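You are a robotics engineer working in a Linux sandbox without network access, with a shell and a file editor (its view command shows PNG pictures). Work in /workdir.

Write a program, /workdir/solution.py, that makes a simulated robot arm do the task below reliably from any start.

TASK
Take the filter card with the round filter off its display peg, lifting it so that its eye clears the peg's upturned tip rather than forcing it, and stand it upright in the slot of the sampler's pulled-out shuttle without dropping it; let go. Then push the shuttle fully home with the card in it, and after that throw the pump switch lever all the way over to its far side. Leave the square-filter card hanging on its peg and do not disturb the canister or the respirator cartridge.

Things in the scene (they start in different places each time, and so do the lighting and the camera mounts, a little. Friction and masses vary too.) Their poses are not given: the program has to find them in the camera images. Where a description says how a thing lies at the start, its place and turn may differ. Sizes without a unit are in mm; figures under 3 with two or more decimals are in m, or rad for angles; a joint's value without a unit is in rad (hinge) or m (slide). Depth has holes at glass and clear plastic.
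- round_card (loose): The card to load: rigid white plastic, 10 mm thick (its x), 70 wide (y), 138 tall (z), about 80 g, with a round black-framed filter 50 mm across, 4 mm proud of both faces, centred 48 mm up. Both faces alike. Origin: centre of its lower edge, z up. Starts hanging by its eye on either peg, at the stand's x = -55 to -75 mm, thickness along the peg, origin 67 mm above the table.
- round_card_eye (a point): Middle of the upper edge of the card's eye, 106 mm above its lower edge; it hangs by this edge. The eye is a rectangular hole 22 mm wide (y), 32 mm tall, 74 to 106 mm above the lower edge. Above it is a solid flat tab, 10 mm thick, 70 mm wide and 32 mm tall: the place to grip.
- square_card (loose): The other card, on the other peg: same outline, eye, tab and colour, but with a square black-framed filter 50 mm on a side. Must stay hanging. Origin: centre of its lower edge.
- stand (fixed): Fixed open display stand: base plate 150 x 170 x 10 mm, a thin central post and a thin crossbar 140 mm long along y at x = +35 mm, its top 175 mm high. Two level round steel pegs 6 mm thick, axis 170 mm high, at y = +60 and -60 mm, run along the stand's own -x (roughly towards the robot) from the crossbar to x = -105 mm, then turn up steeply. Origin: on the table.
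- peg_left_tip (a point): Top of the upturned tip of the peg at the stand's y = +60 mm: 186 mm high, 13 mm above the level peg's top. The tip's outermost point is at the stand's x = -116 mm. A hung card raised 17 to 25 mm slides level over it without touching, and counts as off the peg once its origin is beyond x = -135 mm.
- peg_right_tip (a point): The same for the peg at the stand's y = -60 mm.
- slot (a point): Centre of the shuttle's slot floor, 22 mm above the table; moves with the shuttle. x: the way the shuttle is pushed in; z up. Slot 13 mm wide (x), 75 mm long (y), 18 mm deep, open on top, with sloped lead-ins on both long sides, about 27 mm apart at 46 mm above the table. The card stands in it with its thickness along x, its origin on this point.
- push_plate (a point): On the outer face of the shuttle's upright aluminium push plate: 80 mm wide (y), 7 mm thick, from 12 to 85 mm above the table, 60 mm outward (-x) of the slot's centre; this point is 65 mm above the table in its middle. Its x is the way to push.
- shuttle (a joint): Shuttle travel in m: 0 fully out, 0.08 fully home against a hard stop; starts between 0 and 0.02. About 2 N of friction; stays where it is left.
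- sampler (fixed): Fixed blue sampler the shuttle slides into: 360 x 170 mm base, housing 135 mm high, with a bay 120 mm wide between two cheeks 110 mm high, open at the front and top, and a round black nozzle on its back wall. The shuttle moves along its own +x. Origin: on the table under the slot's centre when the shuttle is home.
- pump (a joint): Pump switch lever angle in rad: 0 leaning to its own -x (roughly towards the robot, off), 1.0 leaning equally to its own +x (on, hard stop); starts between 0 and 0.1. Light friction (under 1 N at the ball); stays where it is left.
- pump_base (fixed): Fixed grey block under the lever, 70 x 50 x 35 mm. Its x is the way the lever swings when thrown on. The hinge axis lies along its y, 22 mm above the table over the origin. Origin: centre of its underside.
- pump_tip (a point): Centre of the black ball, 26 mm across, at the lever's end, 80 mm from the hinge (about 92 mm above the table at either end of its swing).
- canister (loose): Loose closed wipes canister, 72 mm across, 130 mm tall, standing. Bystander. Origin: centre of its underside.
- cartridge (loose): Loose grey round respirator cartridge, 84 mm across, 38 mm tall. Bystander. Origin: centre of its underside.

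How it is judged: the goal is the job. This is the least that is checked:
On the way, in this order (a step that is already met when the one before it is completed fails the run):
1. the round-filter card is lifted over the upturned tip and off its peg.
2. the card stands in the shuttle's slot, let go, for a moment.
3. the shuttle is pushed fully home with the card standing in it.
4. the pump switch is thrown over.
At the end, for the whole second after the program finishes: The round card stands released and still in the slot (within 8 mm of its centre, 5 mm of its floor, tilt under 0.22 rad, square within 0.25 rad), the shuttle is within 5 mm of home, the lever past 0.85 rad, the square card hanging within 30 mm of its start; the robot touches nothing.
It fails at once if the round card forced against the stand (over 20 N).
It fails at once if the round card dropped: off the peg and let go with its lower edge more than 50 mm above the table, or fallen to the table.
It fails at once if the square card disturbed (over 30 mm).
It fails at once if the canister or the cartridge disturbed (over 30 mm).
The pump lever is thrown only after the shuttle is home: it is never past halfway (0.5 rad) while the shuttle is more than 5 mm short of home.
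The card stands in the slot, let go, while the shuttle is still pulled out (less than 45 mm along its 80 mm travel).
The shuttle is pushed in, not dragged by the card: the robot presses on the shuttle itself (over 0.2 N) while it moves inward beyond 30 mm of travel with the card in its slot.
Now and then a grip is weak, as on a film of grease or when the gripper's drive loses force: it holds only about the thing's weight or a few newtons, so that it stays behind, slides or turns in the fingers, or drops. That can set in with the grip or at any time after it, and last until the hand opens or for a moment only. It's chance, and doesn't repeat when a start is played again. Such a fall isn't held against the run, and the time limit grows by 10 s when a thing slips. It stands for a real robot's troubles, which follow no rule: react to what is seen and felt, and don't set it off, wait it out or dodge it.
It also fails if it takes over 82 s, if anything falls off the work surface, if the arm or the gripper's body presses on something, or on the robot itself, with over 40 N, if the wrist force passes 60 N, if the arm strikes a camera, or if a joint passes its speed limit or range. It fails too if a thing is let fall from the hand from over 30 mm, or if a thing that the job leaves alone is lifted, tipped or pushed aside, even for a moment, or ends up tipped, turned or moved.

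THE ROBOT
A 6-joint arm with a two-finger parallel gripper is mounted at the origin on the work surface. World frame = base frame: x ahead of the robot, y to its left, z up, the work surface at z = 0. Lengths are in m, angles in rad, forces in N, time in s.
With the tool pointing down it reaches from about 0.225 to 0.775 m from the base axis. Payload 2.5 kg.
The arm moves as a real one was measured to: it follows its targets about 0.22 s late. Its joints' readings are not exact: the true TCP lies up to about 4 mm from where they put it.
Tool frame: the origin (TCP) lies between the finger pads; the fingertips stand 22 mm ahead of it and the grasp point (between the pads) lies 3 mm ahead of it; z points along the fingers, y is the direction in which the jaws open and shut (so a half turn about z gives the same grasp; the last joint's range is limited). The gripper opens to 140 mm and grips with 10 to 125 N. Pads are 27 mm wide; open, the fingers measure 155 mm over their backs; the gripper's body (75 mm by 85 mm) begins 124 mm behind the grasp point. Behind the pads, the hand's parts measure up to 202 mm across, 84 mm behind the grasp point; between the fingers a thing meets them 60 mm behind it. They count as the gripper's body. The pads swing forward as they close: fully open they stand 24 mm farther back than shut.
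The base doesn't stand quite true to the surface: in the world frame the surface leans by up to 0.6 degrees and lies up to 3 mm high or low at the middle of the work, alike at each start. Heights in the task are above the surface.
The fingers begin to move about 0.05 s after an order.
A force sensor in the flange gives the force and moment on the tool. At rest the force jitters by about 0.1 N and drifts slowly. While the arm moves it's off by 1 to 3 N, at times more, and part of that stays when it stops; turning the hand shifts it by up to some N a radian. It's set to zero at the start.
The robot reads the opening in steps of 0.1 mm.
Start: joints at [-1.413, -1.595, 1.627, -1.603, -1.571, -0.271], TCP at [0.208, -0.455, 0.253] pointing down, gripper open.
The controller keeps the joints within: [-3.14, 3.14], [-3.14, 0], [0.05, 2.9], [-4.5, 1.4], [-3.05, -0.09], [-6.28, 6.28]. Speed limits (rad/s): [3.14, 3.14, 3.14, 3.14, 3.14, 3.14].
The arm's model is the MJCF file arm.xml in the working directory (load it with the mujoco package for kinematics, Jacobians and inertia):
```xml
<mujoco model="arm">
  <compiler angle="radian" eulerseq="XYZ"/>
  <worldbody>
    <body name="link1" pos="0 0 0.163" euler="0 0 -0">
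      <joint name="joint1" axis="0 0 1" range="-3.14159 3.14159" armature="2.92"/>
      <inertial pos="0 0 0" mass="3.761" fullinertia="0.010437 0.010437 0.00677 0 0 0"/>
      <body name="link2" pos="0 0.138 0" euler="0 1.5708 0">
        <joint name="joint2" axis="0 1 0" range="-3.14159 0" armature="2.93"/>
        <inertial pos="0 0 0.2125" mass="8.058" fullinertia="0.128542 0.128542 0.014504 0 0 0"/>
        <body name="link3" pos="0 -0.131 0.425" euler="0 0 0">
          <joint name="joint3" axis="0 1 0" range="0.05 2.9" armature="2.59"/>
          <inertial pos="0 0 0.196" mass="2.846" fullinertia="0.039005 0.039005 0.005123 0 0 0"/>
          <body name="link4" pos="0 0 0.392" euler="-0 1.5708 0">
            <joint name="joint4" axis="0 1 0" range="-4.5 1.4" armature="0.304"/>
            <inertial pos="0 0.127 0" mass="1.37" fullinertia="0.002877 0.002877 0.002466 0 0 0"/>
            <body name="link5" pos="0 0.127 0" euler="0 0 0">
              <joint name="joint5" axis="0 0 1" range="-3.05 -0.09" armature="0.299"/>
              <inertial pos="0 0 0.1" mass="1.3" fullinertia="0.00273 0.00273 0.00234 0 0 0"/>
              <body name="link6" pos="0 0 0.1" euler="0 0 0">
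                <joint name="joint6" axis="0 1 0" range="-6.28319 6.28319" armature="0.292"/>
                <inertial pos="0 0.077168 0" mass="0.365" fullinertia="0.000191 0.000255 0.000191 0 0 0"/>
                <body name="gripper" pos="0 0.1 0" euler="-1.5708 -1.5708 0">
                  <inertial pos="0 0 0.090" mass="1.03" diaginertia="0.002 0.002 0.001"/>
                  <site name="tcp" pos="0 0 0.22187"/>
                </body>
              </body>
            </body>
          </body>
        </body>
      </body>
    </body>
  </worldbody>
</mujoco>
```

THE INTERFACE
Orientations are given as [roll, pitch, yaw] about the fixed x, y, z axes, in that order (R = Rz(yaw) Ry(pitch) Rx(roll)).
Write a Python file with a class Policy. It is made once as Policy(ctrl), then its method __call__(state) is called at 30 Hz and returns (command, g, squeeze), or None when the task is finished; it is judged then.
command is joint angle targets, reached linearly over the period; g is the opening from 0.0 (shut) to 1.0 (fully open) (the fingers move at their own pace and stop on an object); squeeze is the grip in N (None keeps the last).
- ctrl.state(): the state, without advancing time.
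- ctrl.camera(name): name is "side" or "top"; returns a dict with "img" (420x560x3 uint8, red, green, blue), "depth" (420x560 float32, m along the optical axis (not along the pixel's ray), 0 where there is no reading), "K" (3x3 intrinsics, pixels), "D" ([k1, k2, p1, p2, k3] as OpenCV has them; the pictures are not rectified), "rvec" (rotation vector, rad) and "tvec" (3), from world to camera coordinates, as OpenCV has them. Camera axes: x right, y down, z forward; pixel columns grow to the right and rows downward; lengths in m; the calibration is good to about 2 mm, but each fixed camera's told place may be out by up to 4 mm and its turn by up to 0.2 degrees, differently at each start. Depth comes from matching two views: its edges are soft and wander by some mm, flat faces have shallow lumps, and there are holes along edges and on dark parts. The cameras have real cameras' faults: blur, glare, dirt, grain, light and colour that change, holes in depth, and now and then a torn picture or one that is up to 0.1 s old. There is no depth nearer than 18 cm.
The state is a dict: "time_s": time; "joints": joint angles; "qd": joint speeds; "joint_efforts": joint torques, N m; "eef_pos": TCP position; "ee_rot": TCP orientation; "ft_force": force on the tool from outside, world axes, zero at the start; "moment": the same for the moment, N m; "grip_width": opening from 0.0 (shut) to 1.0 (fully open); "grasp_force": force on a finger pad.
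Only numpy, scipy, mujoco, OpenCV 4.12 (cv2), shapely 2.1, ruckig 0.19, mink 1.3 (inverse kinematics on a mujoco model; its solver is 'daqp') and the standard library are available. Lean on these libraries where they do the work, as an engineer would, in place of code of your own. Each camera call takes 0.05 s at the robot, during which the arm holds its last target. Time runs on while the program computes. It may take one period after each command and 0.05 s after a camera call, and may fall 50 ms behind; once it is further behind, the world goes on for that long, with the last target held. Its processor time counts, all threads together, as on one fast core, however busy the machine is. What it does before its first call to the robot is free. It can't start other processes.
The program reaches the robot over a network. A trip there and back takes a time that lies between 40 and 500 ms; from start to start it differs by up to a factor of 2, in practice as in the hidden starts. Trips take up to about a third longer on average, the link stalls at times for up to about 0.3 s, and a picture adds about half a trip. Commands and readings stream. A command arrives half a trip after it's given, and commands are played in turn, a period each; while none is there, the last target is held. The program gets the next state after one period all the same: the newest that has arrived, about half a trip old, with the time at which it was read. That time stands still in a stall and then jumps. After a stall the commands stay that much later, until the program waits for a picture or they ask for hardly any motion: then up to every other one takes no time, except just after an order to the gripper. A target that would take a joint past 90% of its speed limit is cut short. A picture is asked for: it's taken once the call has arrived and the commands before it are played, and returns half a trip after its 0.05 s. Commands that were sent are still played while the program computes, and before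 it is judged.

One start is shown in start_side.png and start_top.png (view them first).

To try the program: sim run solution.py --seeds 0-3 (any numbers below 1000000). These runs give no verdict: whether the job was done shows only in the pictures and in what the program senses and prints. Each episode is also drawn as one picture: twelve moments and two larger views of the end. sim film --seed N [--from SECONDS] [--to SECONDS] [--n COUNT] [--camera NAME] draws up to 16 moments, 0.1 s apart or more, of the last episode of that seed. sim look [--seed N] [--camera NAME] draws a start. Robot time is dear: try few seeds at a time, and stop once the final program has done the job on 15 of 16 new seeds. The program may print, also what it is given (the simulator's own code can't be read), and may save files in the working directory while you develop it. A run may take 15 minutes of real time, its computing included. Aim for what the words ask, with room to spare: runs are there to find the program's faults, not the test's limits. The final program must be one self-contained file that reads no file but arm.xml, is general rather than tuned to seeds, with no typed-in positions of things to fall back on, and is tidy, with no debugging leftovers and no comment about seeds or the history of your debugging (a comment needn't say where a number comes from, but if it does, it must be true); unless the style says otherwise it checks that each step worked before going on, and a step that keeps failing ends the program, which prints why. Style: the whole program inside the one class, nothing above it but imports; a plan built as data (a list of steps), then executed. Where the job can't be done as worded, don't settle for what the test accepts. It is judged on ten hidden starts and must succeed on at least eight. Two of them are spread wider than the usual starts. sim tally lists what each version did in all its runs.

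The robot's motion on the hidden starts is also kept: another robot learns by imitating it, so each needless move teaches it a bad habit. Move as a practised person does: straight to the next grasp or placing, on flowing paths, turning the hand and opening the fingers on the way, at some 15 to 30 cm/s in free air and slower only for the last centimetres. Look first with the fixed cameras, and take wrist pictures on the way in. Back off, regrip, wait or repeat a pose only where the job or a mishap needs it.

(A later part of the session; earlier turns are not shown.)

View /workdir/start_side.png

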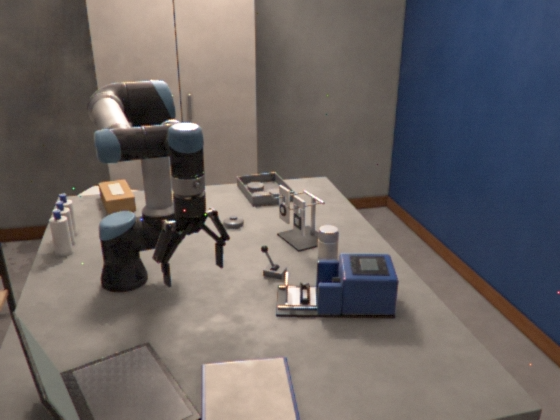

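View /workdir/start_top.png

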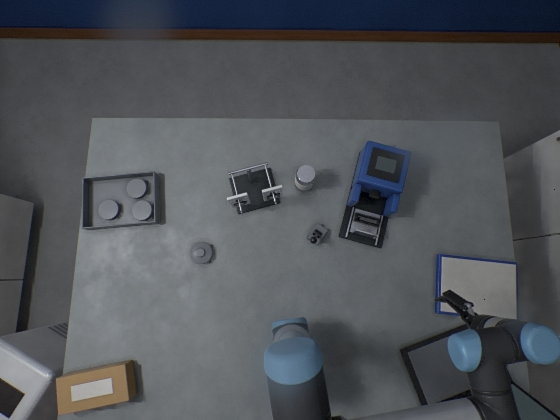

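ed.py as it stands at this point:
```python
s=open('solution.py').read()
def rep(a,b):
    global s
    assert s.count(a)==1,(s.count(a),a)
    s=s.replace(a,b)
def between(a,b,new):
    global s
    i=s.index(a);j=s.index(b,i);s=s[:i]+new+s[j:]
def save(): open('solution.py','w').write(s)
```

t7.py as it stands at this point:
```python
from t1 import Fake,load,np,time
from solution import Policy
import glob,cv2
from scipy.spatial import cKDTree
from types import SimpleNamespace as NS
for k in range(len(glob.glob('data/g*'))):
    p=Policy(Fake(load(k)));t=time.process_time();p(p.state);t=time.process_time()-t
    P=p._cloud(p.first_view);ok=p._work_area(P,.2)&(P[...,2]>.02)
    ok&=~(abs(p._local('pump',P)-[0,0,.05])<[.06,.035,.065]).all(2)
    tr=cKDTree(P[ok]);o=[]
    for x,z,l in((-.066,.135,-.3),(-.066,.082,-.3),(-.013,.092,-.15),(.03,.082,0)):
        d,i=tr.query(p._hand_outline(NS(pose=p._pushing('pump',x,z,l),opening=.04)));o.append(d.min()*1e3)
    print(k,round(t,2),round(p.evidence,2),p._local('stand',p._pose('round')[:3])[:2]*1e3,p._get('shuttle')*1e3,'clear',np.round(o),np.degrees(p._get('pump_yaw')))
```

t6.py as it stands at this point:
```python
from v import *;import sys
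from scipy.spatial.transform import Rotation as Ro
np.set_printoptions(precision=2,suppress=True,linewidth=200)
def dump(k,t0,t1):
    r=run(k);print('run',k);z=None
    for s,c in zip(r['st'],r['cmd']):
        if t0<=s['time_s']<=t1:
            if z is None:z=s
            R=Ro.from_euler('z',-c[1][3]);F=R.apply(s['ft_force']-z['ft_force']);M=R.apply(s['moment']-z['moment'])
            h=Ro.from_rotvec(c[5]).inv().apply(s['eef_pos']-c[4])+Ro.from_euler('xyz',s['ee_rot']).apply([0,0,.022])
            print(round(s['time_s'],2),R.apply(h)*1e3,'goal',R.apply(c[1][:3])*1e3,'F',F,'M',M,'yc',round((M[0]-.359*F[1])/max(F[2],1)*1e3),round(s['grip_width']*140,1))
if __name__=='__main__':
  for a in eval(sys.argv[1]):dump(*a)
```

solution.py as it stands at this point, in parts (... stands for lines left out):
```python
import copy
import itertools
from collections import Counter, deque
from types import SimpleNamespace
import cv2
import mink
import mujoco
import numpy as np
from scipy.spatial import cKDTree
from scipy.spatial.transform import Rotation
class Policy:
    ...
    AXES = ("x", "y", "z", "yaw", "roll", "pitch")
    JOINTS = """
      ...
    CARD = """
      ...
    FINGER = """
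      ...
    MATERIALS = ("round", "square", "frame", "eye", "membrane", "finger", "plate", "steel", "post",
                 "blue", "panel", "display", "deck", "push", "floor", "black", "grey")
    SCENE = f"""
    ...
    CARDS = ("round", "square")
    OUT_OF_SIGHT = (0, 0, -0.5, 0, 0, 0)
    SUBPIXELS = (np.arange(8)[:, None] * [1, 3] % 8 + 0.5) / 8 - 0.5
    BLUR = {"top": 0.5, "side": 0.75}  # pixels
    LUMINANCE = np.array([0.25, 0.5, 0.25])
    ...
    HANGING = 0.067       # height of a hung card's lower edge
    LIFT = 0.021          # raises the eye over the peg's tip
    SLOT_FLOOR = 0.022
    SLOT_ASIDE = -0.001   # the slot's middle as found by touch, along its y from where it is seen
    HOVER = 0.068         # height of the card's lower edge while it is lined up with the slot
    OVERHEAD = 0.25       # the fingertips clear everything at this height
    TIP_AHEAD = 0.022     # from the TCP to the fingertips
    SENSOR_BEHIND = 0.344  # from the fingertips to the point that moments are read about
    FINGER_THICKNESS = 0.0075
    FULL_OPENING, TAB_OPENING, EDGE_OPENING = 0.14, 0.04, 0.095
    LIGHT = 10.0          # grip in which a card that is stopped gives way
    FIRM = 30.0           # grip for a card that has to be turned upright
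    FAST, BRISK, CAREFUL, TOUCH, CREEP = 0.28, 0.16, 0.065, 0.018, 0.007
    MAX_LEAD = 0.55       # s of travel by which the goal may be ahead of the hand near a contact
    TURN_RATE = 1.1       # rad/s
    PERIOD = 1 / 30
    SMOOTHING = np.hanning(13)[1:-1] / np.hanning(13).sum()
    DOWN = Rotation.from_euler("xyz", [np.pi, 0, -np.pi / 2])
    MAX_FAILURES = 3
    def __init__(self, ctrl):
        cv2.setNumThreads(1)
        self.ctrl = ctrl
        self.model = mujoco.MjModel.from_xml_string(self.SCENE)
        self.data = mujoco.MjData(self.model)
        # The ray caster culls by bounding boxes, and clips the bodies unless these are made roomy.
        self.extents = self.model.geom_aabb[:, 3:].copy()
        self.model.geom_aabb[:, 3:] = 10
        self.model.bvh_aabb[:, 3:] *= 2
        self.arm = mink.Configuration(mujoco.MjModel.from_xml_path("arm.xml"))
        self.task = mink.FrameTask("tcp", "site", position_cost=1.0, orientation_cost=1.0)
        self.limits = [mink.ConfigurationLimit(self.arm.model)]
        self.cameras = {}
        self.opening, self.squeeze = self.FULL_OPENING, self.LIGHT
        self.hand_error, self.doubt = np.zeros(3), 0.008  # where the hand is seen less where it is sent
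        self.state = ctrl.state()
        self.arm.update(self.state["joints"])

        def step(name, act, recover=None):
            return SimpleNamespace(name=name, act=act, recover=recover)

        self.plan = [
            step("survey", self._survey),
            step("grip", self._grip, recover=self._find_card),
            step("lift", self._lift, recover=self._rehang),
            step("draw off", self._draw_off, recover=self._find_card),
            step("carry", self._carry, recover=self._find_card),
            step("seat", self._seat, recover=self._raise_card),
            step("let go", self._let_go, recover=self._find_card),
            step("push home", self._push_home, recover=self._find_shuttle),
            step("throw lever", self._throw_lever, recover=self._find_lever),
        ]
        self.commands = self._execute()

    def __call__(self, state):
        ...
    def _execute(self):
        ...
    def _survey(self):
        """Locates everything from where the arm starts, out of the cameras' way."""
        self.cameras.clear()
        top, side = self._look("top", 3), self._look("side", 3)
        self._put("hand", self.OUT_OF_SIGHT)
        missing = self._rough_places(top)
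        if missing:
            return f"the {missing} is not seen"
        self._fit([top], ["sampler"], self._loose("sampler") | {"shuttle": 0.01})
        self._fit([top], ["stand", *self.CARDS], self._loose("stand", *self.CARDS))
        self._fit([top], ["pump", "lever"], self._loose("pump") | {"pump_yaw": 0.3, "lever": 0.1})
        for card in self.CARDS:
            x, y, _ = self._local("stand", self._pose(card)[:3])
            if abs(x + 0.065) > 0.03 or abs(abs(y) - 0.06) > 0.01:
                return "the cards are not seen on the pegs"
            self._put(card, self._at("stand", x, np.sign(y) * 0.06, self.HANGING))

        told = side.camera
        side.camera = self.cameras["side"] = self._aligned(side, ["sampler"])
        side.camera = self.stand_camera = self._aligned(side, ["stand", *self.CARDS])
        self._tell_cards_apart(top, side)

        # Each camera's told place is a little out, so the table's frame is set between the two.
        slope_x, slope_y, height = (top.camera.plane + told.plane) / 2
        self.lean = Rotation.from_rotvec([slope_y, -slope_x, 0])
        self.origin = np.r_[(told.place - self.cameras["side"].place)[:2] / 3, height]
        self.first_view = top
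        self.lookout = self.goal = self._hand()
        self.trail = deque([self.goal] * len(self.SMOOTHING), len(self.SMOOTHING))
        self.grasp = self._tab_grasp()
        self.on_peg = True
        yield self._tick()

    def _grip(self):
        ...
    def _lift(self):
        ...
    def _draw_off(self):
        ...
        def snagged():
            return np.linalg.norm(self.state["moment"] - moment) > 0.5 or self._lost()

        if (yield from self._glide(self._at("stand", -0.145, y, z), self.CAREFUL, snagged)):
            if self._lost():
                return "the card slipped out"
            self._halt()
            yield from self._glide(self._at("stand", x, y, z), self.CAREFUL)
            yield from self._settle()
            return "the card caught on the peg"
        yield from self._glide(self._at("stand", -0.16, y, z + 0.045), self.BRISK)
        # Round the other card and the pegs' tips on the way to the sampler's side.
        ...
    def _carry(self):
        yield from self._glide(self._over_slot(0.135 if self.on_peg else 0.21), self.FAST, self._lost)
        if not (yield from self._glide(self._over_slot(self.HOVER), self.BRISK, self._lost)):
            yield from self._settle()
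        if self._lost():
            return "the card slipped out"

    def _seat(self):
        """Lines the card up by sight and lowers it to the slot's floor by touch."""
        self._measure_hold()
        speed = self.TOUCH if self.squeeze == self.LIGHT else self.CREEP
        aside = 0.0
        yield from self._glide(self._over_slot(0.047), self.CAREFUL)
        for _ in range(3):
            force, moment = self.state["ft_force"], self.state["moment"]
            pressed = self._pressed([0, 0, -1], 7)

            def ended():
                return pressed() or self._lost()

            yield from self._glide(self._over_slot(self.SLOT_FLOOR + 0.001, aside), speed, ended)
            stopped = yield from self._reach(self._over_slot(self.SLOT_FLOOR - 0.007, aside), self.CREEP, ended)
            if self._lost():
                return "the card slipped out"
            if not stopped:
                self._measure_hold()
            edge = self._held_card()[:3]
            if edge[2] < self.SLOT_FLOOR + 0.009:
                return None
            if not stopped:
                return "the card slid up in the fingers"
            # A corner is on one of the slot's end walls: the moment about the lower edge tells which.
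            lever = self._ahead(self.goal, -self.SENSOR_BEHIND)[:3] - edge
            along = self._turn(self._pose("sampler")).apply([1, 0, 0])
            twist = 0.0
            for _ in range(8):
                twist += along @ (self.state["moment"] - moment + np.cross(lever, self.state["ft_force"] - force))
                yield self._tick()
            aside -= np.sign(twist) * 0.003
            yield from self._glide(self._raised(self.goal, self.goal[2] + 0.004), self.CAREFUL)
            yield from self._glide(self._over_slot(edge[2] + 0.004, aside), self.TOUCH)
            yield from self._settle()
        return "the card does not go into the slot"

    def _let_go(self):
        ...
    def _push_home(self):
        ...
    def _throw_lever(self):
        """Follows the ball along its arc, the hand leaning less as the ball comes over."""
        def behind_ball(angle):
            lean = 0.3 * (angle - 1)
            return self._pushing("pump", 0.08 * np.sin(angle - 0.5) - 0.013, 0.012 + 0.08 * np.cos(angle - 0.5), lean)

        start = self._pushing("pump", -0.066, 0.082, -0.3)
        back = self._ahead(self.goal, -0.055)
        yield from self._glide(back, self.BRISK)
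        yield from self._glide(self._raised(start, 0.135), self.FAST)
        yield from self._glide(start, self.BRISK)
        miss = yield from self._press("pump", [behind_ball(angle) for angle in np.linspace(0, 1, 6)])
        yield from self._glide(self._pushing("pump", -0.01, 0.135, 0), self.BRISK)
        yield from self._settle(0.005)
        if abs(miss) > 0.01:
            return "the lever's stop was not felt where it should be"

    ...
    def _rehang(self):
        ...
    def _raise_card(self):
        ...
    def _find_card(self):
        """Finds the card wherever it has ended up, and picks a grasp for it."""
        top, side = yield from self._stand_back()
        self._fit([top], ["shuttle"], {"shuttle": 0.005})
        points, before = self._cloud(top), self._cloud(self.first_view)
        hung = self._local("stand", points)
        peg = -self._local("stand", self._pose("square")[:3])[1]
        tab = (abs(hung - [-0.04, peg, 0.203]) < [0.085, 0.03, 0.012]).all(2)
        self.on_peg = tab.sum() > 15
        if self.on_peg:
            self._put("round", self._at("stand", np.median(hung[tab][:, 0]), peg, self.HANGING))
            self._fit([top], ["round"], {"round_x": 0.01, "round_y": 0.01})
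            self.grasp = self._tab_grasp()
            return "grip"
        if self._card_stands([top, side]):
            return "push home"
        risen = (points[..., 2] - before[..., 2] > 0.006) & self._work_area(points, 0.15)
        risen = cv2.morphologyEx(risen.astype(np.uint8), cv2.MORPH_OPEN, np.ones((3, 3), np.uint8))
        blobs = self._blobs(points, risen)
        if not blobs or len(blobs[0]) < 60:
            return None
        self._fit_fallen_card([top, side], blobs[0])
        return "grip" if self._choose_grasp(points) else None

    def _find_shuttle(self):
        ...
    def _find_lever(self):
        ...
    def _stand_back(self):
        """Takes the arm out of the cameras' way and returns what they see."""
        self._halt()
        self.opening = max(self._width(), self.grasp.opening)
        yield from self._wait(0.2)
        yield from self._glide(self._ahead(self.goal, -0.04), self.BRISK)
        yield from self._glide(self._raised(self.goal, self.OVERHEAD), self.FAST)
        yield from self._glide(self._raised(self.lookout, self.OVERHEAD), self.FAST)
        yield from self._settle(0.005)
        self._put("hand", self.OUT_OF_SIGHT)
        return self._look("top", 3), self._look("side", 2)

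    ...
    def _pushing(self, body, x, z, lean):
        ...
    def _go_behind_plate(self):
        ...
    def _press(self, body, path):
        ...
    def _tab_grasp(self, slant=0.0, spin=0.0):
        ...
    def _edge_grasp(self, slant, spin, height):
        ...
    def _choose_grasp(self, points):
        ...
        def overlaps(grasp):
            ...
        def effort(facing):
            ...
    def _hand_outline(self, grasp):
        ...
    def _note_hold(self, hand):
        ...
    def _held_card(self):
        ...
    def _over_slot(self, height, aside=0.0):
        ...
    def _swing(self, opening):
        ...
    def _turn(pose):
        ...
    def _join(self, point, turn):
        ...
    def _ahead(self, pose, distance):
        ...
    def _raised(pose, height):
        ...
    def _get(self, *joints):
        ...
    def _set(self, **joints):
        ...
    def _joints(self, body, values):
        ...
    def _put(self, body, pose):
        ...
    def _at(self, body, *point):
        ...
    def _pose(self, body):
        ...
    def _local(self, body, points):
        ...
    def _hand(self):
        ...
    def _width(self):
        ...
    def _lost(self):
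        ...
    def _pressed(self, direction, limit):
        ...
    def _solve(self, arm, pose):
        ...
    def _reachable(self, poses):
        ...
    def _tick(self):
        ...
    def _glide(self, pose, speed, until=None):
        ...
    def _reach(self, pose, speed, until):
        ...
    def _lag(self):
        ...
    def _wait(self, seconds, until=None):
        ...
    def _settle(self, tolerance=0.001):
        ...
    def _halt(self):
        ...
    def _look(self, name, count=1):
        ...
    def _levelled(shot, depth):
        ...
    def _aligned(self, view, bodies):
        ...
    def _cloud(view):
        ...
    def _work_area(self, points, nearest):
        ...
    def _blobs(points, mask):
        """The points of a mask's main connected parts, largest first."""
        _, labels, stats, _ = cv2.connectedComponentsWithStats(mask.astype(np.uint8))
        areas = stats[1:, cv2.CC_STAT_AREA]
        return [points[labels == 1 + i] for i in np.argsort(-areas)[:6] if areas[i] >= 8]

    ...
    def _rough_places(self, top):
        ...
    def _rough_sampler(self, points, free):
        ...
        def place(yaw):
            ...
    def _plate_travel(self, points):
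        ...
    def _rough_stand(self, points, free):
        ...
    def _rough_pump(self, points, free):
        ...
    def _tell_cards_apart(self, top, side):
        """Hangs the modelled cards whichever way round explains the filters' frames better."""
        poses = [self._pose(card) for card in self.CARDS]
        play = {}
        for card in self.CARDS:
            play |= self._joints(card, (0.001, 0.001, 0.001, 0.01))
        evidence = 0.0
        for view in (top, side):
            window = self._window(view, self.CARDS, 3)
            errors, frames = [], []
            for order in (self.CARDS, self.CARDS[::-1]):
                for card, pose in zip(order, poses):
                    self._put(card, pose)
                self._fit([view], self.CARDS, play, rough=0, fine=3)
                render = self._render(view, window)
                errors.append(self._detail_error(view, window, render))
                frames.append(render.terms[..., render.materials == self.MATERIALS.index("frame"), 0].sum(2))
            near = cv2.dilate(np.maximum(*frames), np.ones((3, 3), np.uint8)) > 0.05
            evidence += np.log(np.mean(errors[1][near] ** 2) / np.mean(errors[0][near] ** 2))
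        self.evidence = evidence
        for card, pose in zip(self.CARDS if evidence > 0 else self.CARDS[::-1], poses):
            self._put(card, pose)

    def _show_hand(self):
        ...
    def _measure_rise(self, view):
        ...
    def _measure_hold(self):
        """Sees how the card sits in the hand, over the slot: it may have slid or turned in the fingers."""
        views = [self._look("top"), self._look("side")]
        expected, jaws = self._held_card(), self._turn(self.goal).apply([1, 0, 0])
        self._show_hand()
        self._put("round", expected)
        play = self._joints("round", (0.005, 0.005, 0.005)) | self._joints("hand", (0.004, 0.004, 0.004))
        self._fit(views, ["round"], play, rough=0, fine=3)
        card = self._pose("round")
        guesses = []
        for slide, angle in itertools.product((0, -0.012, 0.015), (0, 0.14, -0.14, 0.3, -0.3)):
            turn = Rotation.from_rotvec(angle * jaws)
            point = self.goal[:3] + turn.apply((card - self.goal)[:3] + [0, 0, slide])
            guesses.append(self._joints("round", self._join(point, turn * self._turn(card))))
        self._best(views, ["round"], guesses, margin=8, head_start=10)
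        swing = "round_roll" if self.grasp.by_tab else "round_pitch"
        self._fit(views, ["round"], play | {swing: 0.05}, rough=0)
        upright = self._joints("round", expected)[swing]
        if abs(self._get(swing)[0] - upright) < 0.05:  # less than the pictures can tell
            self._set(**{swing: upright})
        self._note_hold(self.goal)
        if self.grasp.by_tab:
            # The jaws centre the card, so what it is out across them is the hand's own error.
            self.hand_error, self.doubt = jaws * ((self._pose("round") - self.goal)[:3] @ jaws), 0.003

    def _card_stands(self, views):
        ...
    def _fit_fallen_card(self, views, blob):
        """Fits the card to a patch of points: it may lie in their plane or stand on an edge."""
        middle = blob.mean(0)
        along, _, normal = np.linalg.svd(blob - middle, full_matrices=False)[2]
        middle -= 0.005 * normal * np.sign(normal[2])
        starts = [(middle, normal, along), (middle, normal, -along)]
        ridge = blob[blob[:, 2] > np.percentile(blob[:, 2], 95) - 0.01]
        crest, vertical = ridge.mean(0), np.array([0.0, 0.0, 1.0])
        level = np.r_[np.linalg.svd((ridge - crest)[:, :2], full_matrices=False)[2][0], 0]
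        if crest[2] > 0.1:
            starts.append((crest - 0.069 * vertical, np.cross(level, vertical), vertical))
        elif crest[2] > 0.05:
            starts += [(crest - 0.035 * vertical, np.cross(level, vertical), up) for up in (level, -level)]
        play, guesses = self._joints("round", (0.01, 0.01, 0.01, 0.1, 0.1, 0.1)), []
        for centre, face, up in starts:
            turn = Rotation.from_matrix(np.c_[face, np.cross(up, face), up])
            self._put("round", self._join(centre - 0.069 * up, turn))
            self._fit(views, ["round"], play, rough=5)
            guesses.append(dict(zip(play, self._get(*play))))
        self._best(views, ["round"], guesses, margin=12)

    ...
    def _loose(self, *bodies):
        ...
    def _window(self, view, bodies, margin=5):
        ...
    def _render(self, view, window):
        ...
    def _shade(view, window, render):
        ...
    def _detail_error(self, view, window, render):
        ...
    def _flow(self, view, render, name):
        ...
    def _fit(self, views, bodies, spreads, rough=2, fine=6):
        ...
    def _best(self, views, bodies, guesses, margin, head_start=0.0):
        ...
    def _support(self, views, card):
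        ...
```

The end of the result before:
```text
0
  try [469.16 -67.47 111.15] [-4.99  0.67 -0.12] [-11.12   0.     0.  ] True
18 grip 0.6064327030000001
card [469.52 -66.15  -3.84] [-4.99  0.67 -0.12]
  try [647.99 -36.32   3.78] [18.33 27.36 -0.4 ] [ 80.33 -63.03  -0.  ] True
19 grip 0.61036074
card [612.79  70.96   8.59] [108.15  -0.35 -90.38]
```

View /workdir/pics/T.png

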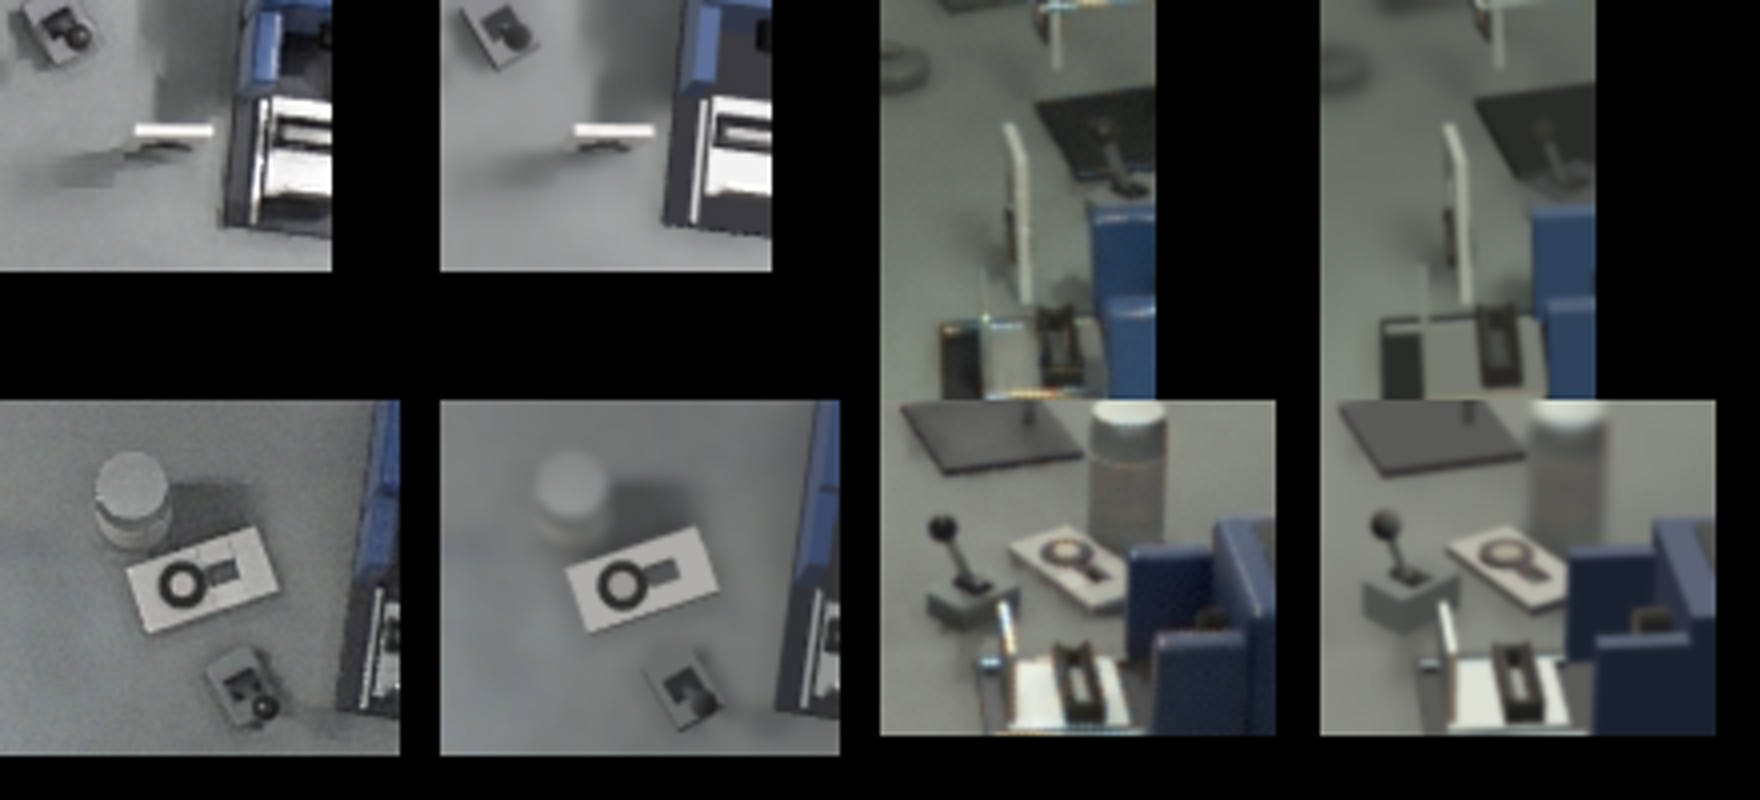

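```bash
cd /workdir; python - <<'E'
from ed import *
rep("< 0.05:  # less","< 0.07:  # less")
rep("(0, -0.012, 0.015), (0, 0.14","(0, -0.012, 0.012, 0.024), (0, 0.14")
rep('''            starts += [(crest - 0.035 * vertical, np.cross(level, vertical), up) for up in (level, -level)]''','''            # Not quite level, where the model's yaw and pitch would be the same turn.
            starts += [(crest - 0.035 * vertical, np.cross(level, vertical), way + 0.02 * vertical)
                       for way in (level, -level)]''')
rep('''        self._halt()
        self.opening = max(self._width(), self.grasp.opening)
        yield from self._wait(0.2)
        yield from self._glide(self._ahead(self.goal, -0.04), self.BRISK)
        yield from self._glide(self._raised(self.goal, self.OVERHEAD), self.FAST)
''','''        self.opening = max(self.opening, self.grasp.opening)
        if self.goal[2] < self.OVERHEAD:
            yield from self._glide(self._ahead(self.goal, -0.04), self.BRISK)
            yield from self._glide(self._raised(self.goal, max(self.goal[2], self.OVERHEAD)), self.FAST)
''')
rep("self._over_slot(0.047), self.CAREFUL)","self._over_slot(0.047), self.CAREFUL, self._lost)")
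rep("0.135 if self.on_peg","0.14 if self.on_peg")
rep('''        back = self._ahead(self.goal, -0.055)
        yield from self._glide(back, self.BRISK)
        yield from self._glide(self._raised(start, 0.135), self.FAST)''','''        if self.goal[2] < 0.1:
            yield from self._glide(self._ahead(self.goal, -0.065), self.BRISK)
        yield from self._glide(self._raised(start, max(self.goal[2], 0.145)), self.FAST)''')
rep('''        _, labels, stats, _ = cv2.connectedComponentsWithStats(mask.astype(np.uint8))
        areas = stats[1:, cv2.CC_STAT_AREA]
        return [points[labels == 1 + i] for i in np.argsort(-areas)[:6] if areas[i] >= 8]''','''        count, labels = cv2.connectedComponents(cv2.dilate(mask.astype(np.uint8), np.ones((3, 3), np.uint8)))
        areas = np.bincount(labels[mask], minlength=count)
        return [points[mask & (labels == label)] for label in np.argsort(-areas)[:6] if areas[label] >= 8]''')
rep("risen = cv2.morphologyEx(risen.astype(np.uint8), cv2.MORPH_OPEN, np.ones((3, 3), np.uint8))\n        blobs = self._blobs(points, risen)","solid = cv2.morphologyEx(risen.astype(np.uint8), cv2.MORPH_OPEN, np.ones((3, 3), np.uint8))\n        blobs = self._blobs(points, solid > 0)")
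rep('''        self._tell_cards_apart(top, side)
''','''        if not self._tell_cards_apart(top, side):
            return "the filters' shapes are not clear"
''')
rep('''explains the filters' frames better."""
        poses = [self._pose(card) for card in self.CARDS]''','''explains the filters' frames better.

        The evidence for the round card being on the left adds up over looks; returns whether it is enough.
        """
        poses = sorted(map(self._pose, self.CARDS), key=lambda pose: -self._local("stand", pose[:3])[1])''')
rep("        evidence = 0.0\n","")
rep('''            evidence += np.log(np.mean(errors[1][near] ** 2) / np.mean(errors[0][near] ** 2))
        self.evidence = evidence
        for card, pose in zip(self.CARDS if evidence > 0 else self.CARDS[::-1], poses):
            self._put(card, pose)
''','''            self.evidence += np.log((1 + np.sum(errors[1][near] ** 2)) / (1 + np.sum(errors[0][near] ** 2)))
        for card, pose in zip(self.CARDS if self.evidence > 0 else self.CARDS[::-1], poses):
            self._put(card, pose)
        return abs(self.evidence) > 0.2
''')
rep("        self.cameras = {}\n","        self.cameras = {}\n        self.evidence = 0.0\n")
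save()
E
OPENBLAS_NUM_THREADS=1 python t7.py | awk '{printf "%s:%s:%s ",$1,$3,$NF}'; echo; . ./inj.sh
inj carry 0.6 0.03 15; inj "draw off" 0.7 0.3 16;  inj seat 0.05 0.3 17
cat solution.py logger.txt > dev.py; echo "Policy.SLOT_ASIDE=0.0035" >> dev.py; sim run dev.py --seeds 18;cat solution.py logger.txt > dev.py; echo "Policy.SLOT_ASIDE=-0.0055" >> dev.py; sim run dev.py --seeds 19
```

```text
0:-1.12:[-20.43] 1:-1.76:[-10.66] 2:-1.7:[5.7] 3:1.37:[-5.07] 4:-0.63:[19.35] 5:-1.09:[25.42] 6:2.17:[-23.42] 7:-1.1:[-18.67] 8:2.24:[-23.17] 9:1.02:[-24.2] 10:-1.52:[-10.12] 11:0.67:[-37.58] 12:-0.79:[26.38] 13:-0.54:[29.97] 14:0.67:[13.61] 15:1.45:[4.22] 16:-0.8:[3.29] 17:1.46:[3.48] 18:1.14:[-3.78] 19:0.73:[-34.7] 20:2.38:[18.22] 21:0.67:[-22.09] 22:1.64:[-10.16] 23:-0.82:[11.31] 24:-0.84:[2.48] 25:-0.74:[17.49] 26:-0.65:[-0.83] 27:1.87:[16.98] 28:-0.36:[-4.18] 29:0.71:[11.57] 30:-0.84:[7.06] 31:-2.13:[-11.67] 32:0.53:[5.2] 33:-1.92:[-5.85] 34:0.72:[-16.71] 35:2.69:[-12.06] 
seed 15: ran (29.27 s, 1.78 s of it while the program computed)
  peaks (forces smoothed over 0.04 s; joint_speed as a share of its limit): {'wrist_N': 24.75, 'joint_speed': 0.43}
    run 20
    2.0 survey peak 0 w 140.0 ev 0.69 shuttle [1.] origin [-0.9  0.6 -4.3]
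    6.3 grip peak 5 w 9.5 
    7.7 lift peak 3 w 9.5 rise 21 [ 0.  10.6 20.2 30.5 50.5 69.3 82.8]
    10.1 draw off peak 2 w 9.5 
    13.0 carry peak 4 w 9.1 
      hold [  0.8  -0.7 -16.8] [0. 0. 0.] best 5 53.05987861401536
    16.2 seat peak 8 w 9.1 edge [ 0.6 -1.  21.4]
      support 0.95
    18.2 let go peak 15 w 40.1 foot [ 2.  -3.1 19.8] shuttle [1.3]
      miss 1.0 w 39.9
    21.2 push home peak 12 w 39.9 
      miss 4.0 w 39.9
    27.9 throw lever peak 27 w 39.9 
    27.9 s: card loaded, shuttle home, pump on.
seed 15 drawn, picture: /workdir/pics/film_69_15.png
1 run
seed 16: ran (42.73 s, 1.81 s of it while the program computed)
  peaks (forces smoothed over 0.04 s; joint_speed as a share of its limit): {'wrist_N': 26.72, 'joint_speed': 0.39}
    run 21
    2.1 survey peak 0 w 140.0 ev -0.88 shuttle [2.8] origin [0.3 0.1 1.6]
    6.2 grip peak 5 w 9.5 
    7.5 lift peak 2 w 9.5 rise 21 [  0.   24.5  61.4  97.8 126.6 153.8 180. ]
    9.8 draw off peak 8 w 0.0 
    9.8 s: 'draw off' failed: the card caught on the peg
    18.9 grip peak 4 w 9.4 
    20.0 lift peak 3 w 9.4 rise 21 [  0.   45.3  82.3 110.6 141.2 168.9 200.8]
    22.9 draw off peak 3 w 9.4 
    25.9 carry peak 3 w 9.4 
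      hold [-3.5  1.2 -0.1] [0. 0. 0.] best 0 -95.03947807654549
    29.7 seat peak 9 w 9.4 edge [ 0.2 -1.  22.5]
      support 0.87
    31.8 let go peak 17 w 40.1 foot [-0.   0.3 20.1] shuttle [3.3]
      miss 0.3 w 39.9
    34.9 push home peak 12 w 39.9 
      miss 2.4 w 39.9
    41.3 throw lever peak 29 w 39.9 
    41.3 s: card loaded, shuttle home, pump on.
seed 16 drawn, picture: /workdir/pics/film_70_16.png
1 run
seed 17: ran (30.3 s, 1.79 s of it while the program computed)
  peaks (forces smoothed over 0.04 s; joint_speed as a share of its limit): {'wrist_N': 23.87, 'joint_speed': 0.31}
    run 22
    2.1 survey peak 0 w 140.0 ev 1.54 shuttle [12.2] origin [ 0.9 -3.4  1.5]
    6.5 grip peak 4 w 9.5 
    7.7 lift peak 3 w 9.5 rise 21 [  0.   18.4  44.3  69.7  92.2 108.7 131.3]
    9.9 draw off peak 3 w 9.5 
    12.2 carry peak 3 w 9.5 
      hold [-6.1  1.3 -2. ] [0. 0. 0.] best 5 34.13411076276316
    13.6 seat peak 2 w 0.4 edge [-3.7 -0.2 58.7]
    13.6 s: 'seat' failed: the card slipped out
      support 0.90
      miss 0.4 w 39.9
    22.4 push home peak 8 w 39.9 
      miss 1.7 w 39.9
    28.9 throw lever peak 26 w 39.9 
    28.9 s: card loaded, shuttle home, pump on.
seed 17 drawn, picture: /workdir/pics/film_71_17.png
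1 run
seed 18: ran (38.38 s, 2.07 s of it while the program computed)
  peaks (forces smoothed over 0.04 s; joint_speed as a share of its limit): {'wrist_N': 25.92, 'joint_speed': 0.39}
  printed:
    run 23
    1.8 survey peak 0 w 140.0 ev 1.14 shuttle [13.6] origin [-0.1 -0.2  3.8]
    7.0 grip peak 3 w 9.4 
    8.1 lift peak 2 w 9.4 rise 21 [ 0.  12.9 24.  37.2 48.7 55.8 63.5]
    10.5 draw off peak 3 w 9.4 
    13.6 carry peak 4 w 9.4 
      hold [-2.   3.4 -1. ] [-0.  0.  0.] best 0 -107.0590351022081
    20.4 seat peak 20 w 9.4 edge [ 0.  -5.5 42.3]
    20.4 s: 'seat' failed: the card does not go into the slot
      hold [-0.1  6.6 -0.6] [-0.  0.  0.] best 0 -103.5169670743619
    25.1 seat peak 8 w 9.4 edge [ 0.2  3.5 22.7]
      support 0.92
    27.1 let go peak 17 w 39.9 foot [ 0.4  2.3 21.3] shuttle [13.2]
      miss 0.7 w 39.9
    30.0 push home peak 12 w 39.9 
      miss 3.7 w 39.9
    37.0 throw lever peak 26 w 39.9 
    37.0 s: card loaded, shuttle home, pump on.
seed 18 drawn, picture: /workdir/pics/film_72_18.png
1 run
seed 19: ran (42.48 s, 2.13 s of it while the program computed)
  peaks (forces smoothed over 0.04 s; joint_speed as a share of its limit): {'wrist_N': 33.15, 'joint_speed': 0.37}
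  printed:
    run 24
    2.1 survey peak 0 w 140.0 ev 0.71 shuttle [8.2] origin [-1.2 -1.6 -0.5]
    7.0 grip peak 3 w 9.4 
    8.1 lift peak 2 w 9.4 rise 21 [ 0.   9.  19.8 33.4 47.2 58.1 75.2]
    10.3 draw off peak 3 w 9.4 
    13.4 carry peak 4 w 9.4 
      hold [1.  3.4 0.3] [0. 0. 0.] best 0 -85.01526031350818
    20.7 seat peak 32 w 9.4 edge [ 0.   3.5 40. ]
    20.7 s: 'seat' failed: the card does not go into the slot
      hold [-0.3 -2.9  3. ] [0. 0. 0.] best 0 -67.7619585014279
    28.9 seat peak 33 w 9.4 edge [ 0.5  0.3 23.1]
      support 0.98
    30.9 let go peak 12 w 39.9 foot [-0.5  2.2 21.1] shuttle [9.4]
      miss 0.5 w 39.9
    33.9 push home peak 9 w 39.9 
      miss 5.3 w 39.9
    41.1 throw lever peak 25 w 39.9 
    41.1 s: card loaded, shuttle home, pump on.
seed 19 drawn, picture: /workdir/pics/film_73_19.png
1 run
```

```bash
cd /workdir; python t6.py "[(23,15.2,18.2)]" | cut -c1-150 | awk 'NR%2'; python t6.py "[(24,15.0,17.0)]" | cut -c1-150 | awk 'NR%2'
```

```text
run 23
15.25 [ 550.64 -264.23  167.15] goal [ 550.99 -264.9   160.58] F [0.12 0.85 0.94] M [ 0.02 -0.01  0.  ] yc -290 9.4
15.31 [ 550.76 -264.47  165.56] goal [ 550.99 -264.9   159.38] F [0.7  0.69 0.46] M [ 0.  0. -0.] yc -246 9.4
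15.38 [ 550.87 -264.67  164.4 ] goal [ 550.99 -264.9   158.18] F [-0.19 -0.02  0.62] M [0.01 0.01 0.  ] yc 13 9.4
15.45 [ 550.97 -264.8   163.63] goal [ 550.99 -264.9   156.98] F [0.21 0.63 0.87] M [0.   0.01 0.  ] yc -222 9.4
15.52 [ 551.01 -264.87  163.1 ] goal [ 550.99 -264.9   155.78] F [-0.04  0.63  1.33] M [ 0.02 -0.01  0.  ] yc -158 9.4
15.58 [ 551.05 -264.92  162.52] goal [ 550.99 -264.9   154.58] F [-0.12  0.52  1.52] M [ 0.03 -0.01  0.01] yc -106 9.4
15.65 [ 551.06 -264.94  161.76] goal [ 550.99 -264.9   153.38] F [-0.04  0.88  1.14] M [ 0.04 -0.02  0.01] yc -247 9.4
15.72 [ 551.07 -264.94  160.84] goal [ 550.99 -264.9   152.18] F [-0.05  0.84  1.68] M [ 0.04 -0.03  0.03] yc -154 9.4
15.78 [ 551.08 -264.96  159.95] goal [ 550.99 -264.9   150.98] F [0.19 1.4  0.63] M [ 0.02 -0.    0.01] yc -482 9.4
15.84 [ 551.07 -264.96  158.84] goal [ 550.99 -264.9   149.78] F [-0.02  0.75  1.35] M [ 0.03 -0.02  0.01] yc -177 9.4
15.92 [ 551.07 -264.95  157.56] goal [ 550.99 -264.9   148.58] F [-0.19  0.7   1.66] M [ 0.02 -0.02  0.02] yc -136 9.4
15.98 [ 551.07 -264.96  156.39] goal [ 550.99 -264.9   147.38] F [ 0.13 -0.24  4.98] M [-0.22  0.06 -0.  ] yc -28 9.4
16.05 [ 551.4 -265.4  155.9] goal [ 551.1  -265.11  156.1 ] F [ 0.11 -0.62 13.37] M [-0.38  0.17  0.03] yc -12 9.4
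16.07 [ 551.52 -265.57  155.74] goal [ 551.1  -265.11  156.1 ] F [ 0.16 -1.37 16.  ] M [-0.6   0.22  0.01] yc -7 9.4
16.07 [ 551.52 -265.57  155.74] goal [ 551.1  -265.11  156.1 ] F [ 0.16 -1.37 16.  ] M [-0.6   0.22  0.01] yc -7 9.4
16.25 [ 551.74 -266.24  155.26] goal [ 551.1  -265.11  156.1 ] F [ 0.15 -2.23 15.28] M [-1.09  0.23  0.03] yc -19 9.4
16.32 [ 551.55 -265.86  155.51] goal [ 551.1  -265.11  160.1 ] F [ 1.23 -0.25  8.11] M [-0.37 -0.15 -0.  ] yc -35 9.4
16.38 [ 551.43 -265.51  155.64] goal [ 551.06 -266.23  160.1 ] F [ 0.04 -0.5   3.79] M [-0.24 -0.13  0.  ] yc -15 9.4
16.45 [ 551.3  -265.29  155.71] goal [ 551.01 -267.34  160.1 ] F [-0.32  0.3   1.46] M [-0.04 -0.06  0.01] yc -104 9.4
16.52 [ 551.2  -265.19  155.78] goal [ 550.99 -267.9   160.1 ] F [0.14 0.26 0.28] M [0.   0.02 0.  ] yc -91 9.4
16.58 [ 551.17 -265.16  156.06] goal [ 550.99 -267.9   160.1 ] F [-0.13 -0.27  0.6 ] M [ 0.02  0.01 -0.01] yc 111 9.4
16.65 [ 551.16 -265.22  156.6 ] goal [ 550.99 -267.9   160.1 ] F [ 0.02 -0.2   0.83] M [ 0.02 -0.   -0.02] yc 90 9.4
16.72 [ 551.16 -265.41  157.39] goal [ 550.99 -267.9   160.1 ] F [0.9 0.3 0.7] M [ 0.02  0.01 -0.02] yc -89 9.4
16.78 [ 551.16 -265.79  158.23] goal [ 550.99 -267.9   160.1 ] F [0.25 0.44 0.56] M [ 0.01 -0.   -0.01] yc -144 9.4
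16.85 [ 551.15 -266.31  158.93] goal [ 550.99 -267.9   160.1 ] F [0.63 0.16 0.59] M [ 0.01 -0.01 -0.01] yc -50 9.4
16.92 [ 551.14 -266.84  159.38] goal [ 550.99 -267.9   160.1 ] F [0.16 0.63 0.26] M [0.   0.02 0.  ] yc -224 9.4
16.98 [ 551.1  -267.26  159.64] goal [ 550.99 -267.9   159.5 ] F [-0.2   1.13  0.6 ] M [ 0.01 -0.    0.01] yc -399 9.4
17.05 [ 551.1  -267.55  159.81] goal [ 550.99 -267.9   158.29] F [0.31 1.15 1.23] M [ 0.02 -0.02  0.01] yc -320 9.4
17.12 [ 551.09 -267.73  159.9 ] goal [ 550.99 -267.9   157.09] F [0.33 0.82 1.48] M [ 0.03 -0.02  0.01] yc -179 9.4
17.18 [ 551.08 -267.83  159.94] goal [ 550.99 -267.9   155.88] F [0.51 1.22 1.63] M [ 0.02 -0.01  0.01] yc -254 9.4
17.25 [ 551.07 -267.88  159.94] goal [ 550.99 -267.9   154.67] F [0.58 1.24 1.21] M [ 0.02 -0.02  0.01] yc -351 9.4
17.32 [ 551.08 -267.92  159.84] goal [ 550.99 -267.9   153.46] F [0.37 1.24 1.62] M [ 0.02 -0.01  0.02] yc -263 9.4
17.38 [ 551.08 -267.94  159.6 ] goal [ 550.99 -267.9   152.26] F [0.76 1.52 1.2 ] M [ 0.02 -0.01  0.02] yc -440 9.4
17.45 [ 551.09 -267.95  159.  ] goal [ 550.99 -267.9   151.05] F [0.75 0.67 0.98] M [ 0.02 -0.02 -0.01] yc -224 9.4
17.52 [ 551.08 -267.96  158.23] goal [ 550.99 -267.9   149.84] F [0.68 1.35 1.63] M [ 0.02 -0.02  0.01] yc -282 9.4
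17.58 [ 551.08 -267.95  157.31] goal [ 550.99 -267.9   148.64] F [0.14 1.32 1.44] M [ 0.02 -0.02  0.01] yc -312 9.4
17.65 [ 551.08 -267.95  156.28] goal [ 550.99 -267.9   147.43] F [0.67 0.4  1.36] M [ 0.02 -0.01 -0.01] yc -92 9.4
17.72 [ 551.15 -268.1   155.32] goal [ 551.03 -268.02  155.32] F [-0.59 -0.63  8.01] M [-0.24  0.19  0.01] yc -2 9.4
17.77 [ 551.38 -268.46  154.95] goal [ 551.03 -268.02  155.32] F [-0.91 -1.17 13.9 ] M [-0.51  0.5   0.04] yc -7 9.4
17.84 [ 551.58 -268.95  154.45] goal [ 551.03 -268.02  155.32] F [-0.51 -2.93 18.75] M [-1.16  0.63  0.04] yc -6 9.4
17.92 [ 551.65 -269.25  154.28] goal [ 551.03 -268.02  155.32] F [-0.45 -3.35 17.32] M [-1.1   0.61  0.04] yc 6 9.4
17.98 [ 551.47 -268.98  154.62] goal [ 551.03 -268.02  157.32] F [-0.41 -2.27 10.77] M [-0.88  0.45  0.03] yc -6 9.4
18.05 [ 551.35 -268.59  154.83] goal [ 551.02 -268.59  159.32] F [ 0.72 -0.28  6.04] M [-0.18 -0.11 -0.02] yc -13 9.4
18.11 [ 551.35 -268.38  154.99] goal [ 551.   -269.75  159.32] F [ 0.67 -0.46  3.56] M [-0.14 -0.17 -0.02] yc 6 9.4
18.18 [ 551.21 -268.19  155.05] goal [ 550.99 -270.9   159.32] F [ 0.43 -0.06  1.76] M [-0.05 -0.08 -0.01] yc -13 9.4
run 24
15.03 [ 529.35 -218.01  163.61] goal [ 529.2  -218.24  159.29] F [ 0.04  0.45 -0.35] M [ 0. -0. -0.] yc -158 9.4
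15.08 [ 529.32 -218.12  162.95] goal [ 529.2  -218.24  158.09] F [ 1.15 -0.27 -0.61] M [-0.   -0.   -0.01] yc 94 9.4
15.17 [ 529.3  -218.23  162.28] goal [ 529.2  -218.24  156.89] F [ 0.7  -0.39 -0.84] M [-0.    0.   -0.02] yc 137 9.4
15.22 [ 529.29 -218.29  161.97] goal [ 529.2  -218.24  155.69] F [ 0.12 -0.63 -0.41] M [ 0.   -0.   -0.01] yc 231 9.4
15.3 [ 529.29 -218.32  161.57] goal [ 529.2  -218.24  154.49] F [ 0.25 -0.25  0.03] M [ 0.01 -0.01 -0.01] yc 102 9.4
15.3 [ 529.29 -218.32  161.57] goal [ 529.2  -218.24  153.29] F [ 0.25 -0.25  0.03] M [ 0.01 -0.01 -0.01] yc 102 9.4
15.3 [ 529.29 -218.32  161.57] goal [ 529.2  -218.24  152.09] F [ 0.25 -0.25  0.03] M [ 0.01 -0.01 -0.01] yc 102 9.4
15.3 [ 529.29 -218.32  161.57] goal [ 529.2  -218.24  151.49] F [ 0.25 -0.25  0.03] M [ 0.01 -0.01 -0.01] yc 102 9.4
15.57 [ 529.27 -218.34  158.92] goal [ 529.2  -218.24  150.89] F [-0.71 -0.59 -0.2 ] M [ 0.01 -0.01 -0.01] yc 226 9.4
15.62 [ 529.27 -218.34  158.59] goal [ 529.2  -218.24  149.69] F [-0.13 -0.67 -0.06] M [ 0.01 -0.   -0.  ] yc 255 9.4
15.69 [ 529.28 -218.35  158.33] goal [ 529.2  -218.24  148.49] F [-0.57 -0.69  0.5 ] M [ 0.02 -0.01  0.  ] yc 265 9.4
15.76 [ 529.3  -218.36  157.96] goal [ 529.2  -218.24  147.89] F [-0.27 -0.62  0.09] M [-0.01 -0.01 -0.  ] yc 217 9.4
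15.8 [ 529.31 -218.37  157.57] goal [ 529.2  -218.24  147.29] F [-0.51 -0.62 -0.18] M [ 0.01 -0.01 -0.  ] yc 231 9.4
15.9 [ 529.3  -218.36  156.29] goal [ 529.2  -218.24  146.69] F [-0.51 -0.03 -0.06] M [ 0.01 -0.01  0.  ] yc 17 9.4
15.97 [ 529.29 -218.36  155.27] goal [ 529.2  -218.24  145.49] F [-0.22 -1.05 -1.26] M [-0.  0. -0.] yc 371 9.4
16.03 [ 529.53 -218.38  154.61] goal [ 529.42 -218.25  154.61] F [-1.35  3.14 10.32] M [ 0.81  0.4  -0.03] yc -30 9.4
16.1 [ 529.88 -218.38  154.32] goal [ 529.42 -218.25  154.61] F [-1.92  5.51 19.01] M [ 1.58  0.7  -0.06] yc -21 9.4
16.17 [ 530.19 -218.37  154.05] goal [ 529.42 -218.25  154.61] F [-2.84  7.13 27.47] M [ 2.22  0.97 -0.07] yc -12 9.4
16.23 [ 530.53 -218.37  153.75] goal [ 529.42 -218.25  154.61] F [-3.07  8.29 32.03] M [ 2.66  0.99 -0.08] yc -10 9.4
16.3 [ 530.59 -218.36  153.  ] goal [ 529.42 -218.25  156.61] F [-3.27  7.63 30.59] M [ 2.5   0.92 -0.08] yc -8 9.4
16.37 [ 530.58 -218.35  152.09] goal [ 529.37 -217.64  158.61] F [-3.14  8.23 31.45] M [ 2.55  0.96 -0.08] yc -13 9.4
16.43 [ 530.5  -218.27  151.64] goal [ 529.29 -216.44  158.61] F [-2.32  7.16 26.7 ] M [ 2.16  0.78 -0.07] yc -15 9.4
16.5 [ 530.18 -218.29  152.19] goal [ 529.2  -215.24  158.61] F [0.46 2.22 6.97] M [ 0.65 -0.34  0.03] yc -21 9.4
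16.56 [ 529.8  -218.36  152.54] goal [ 529.2  -215.24  158.61] F [ 1.34 -0.01 -0.43] M [-0.07 -0.56 -0.04] yc -63 9.4
16.63 [ 529.63 -218.36  153.27] goal [ 529.2  -215.24  158.61] F [-0.04 -0.29 -0.42] M [ 0.01 -0.2  -0.02] yc 108 9.4
16.68 [ 529.53 -218.35  153.79] goal [ 529.2  -215.24  158.61] F [-0.32  0.03 -0.56] M [ 0.01 -0.01  0.  ] yc -5 9.4
16.75 [ 529.47 -218.3   154.58] goal [ 529.2  -215.24  158.61] F [-0.56 -0.56 -0.52] M [-0.   -0.01 -0.01] yc 198 9.4
16.83 [ 529.47 -218.05  155.79] goal [ 529.2  -215.24  158.61] F [-1.81 -0.6   0.02] M [-0.   -0.01  0.01] yc 212 9.4
16.89 [ 529.45 -217.7   156.62] goal [ 529.2  -215.24  158.61] F [-0.6  -0.77 -0.25] M [ 0.   -0.01 -0.  ] yc 276 9.4
16.97 [ 529.42 -217.07  157.45] goal [ 529.2  -215.24  158.61] F [-0.88 -0.75 -0.4 ] M [ 0.   -0.01  0.  ] yc 269 9.4
```

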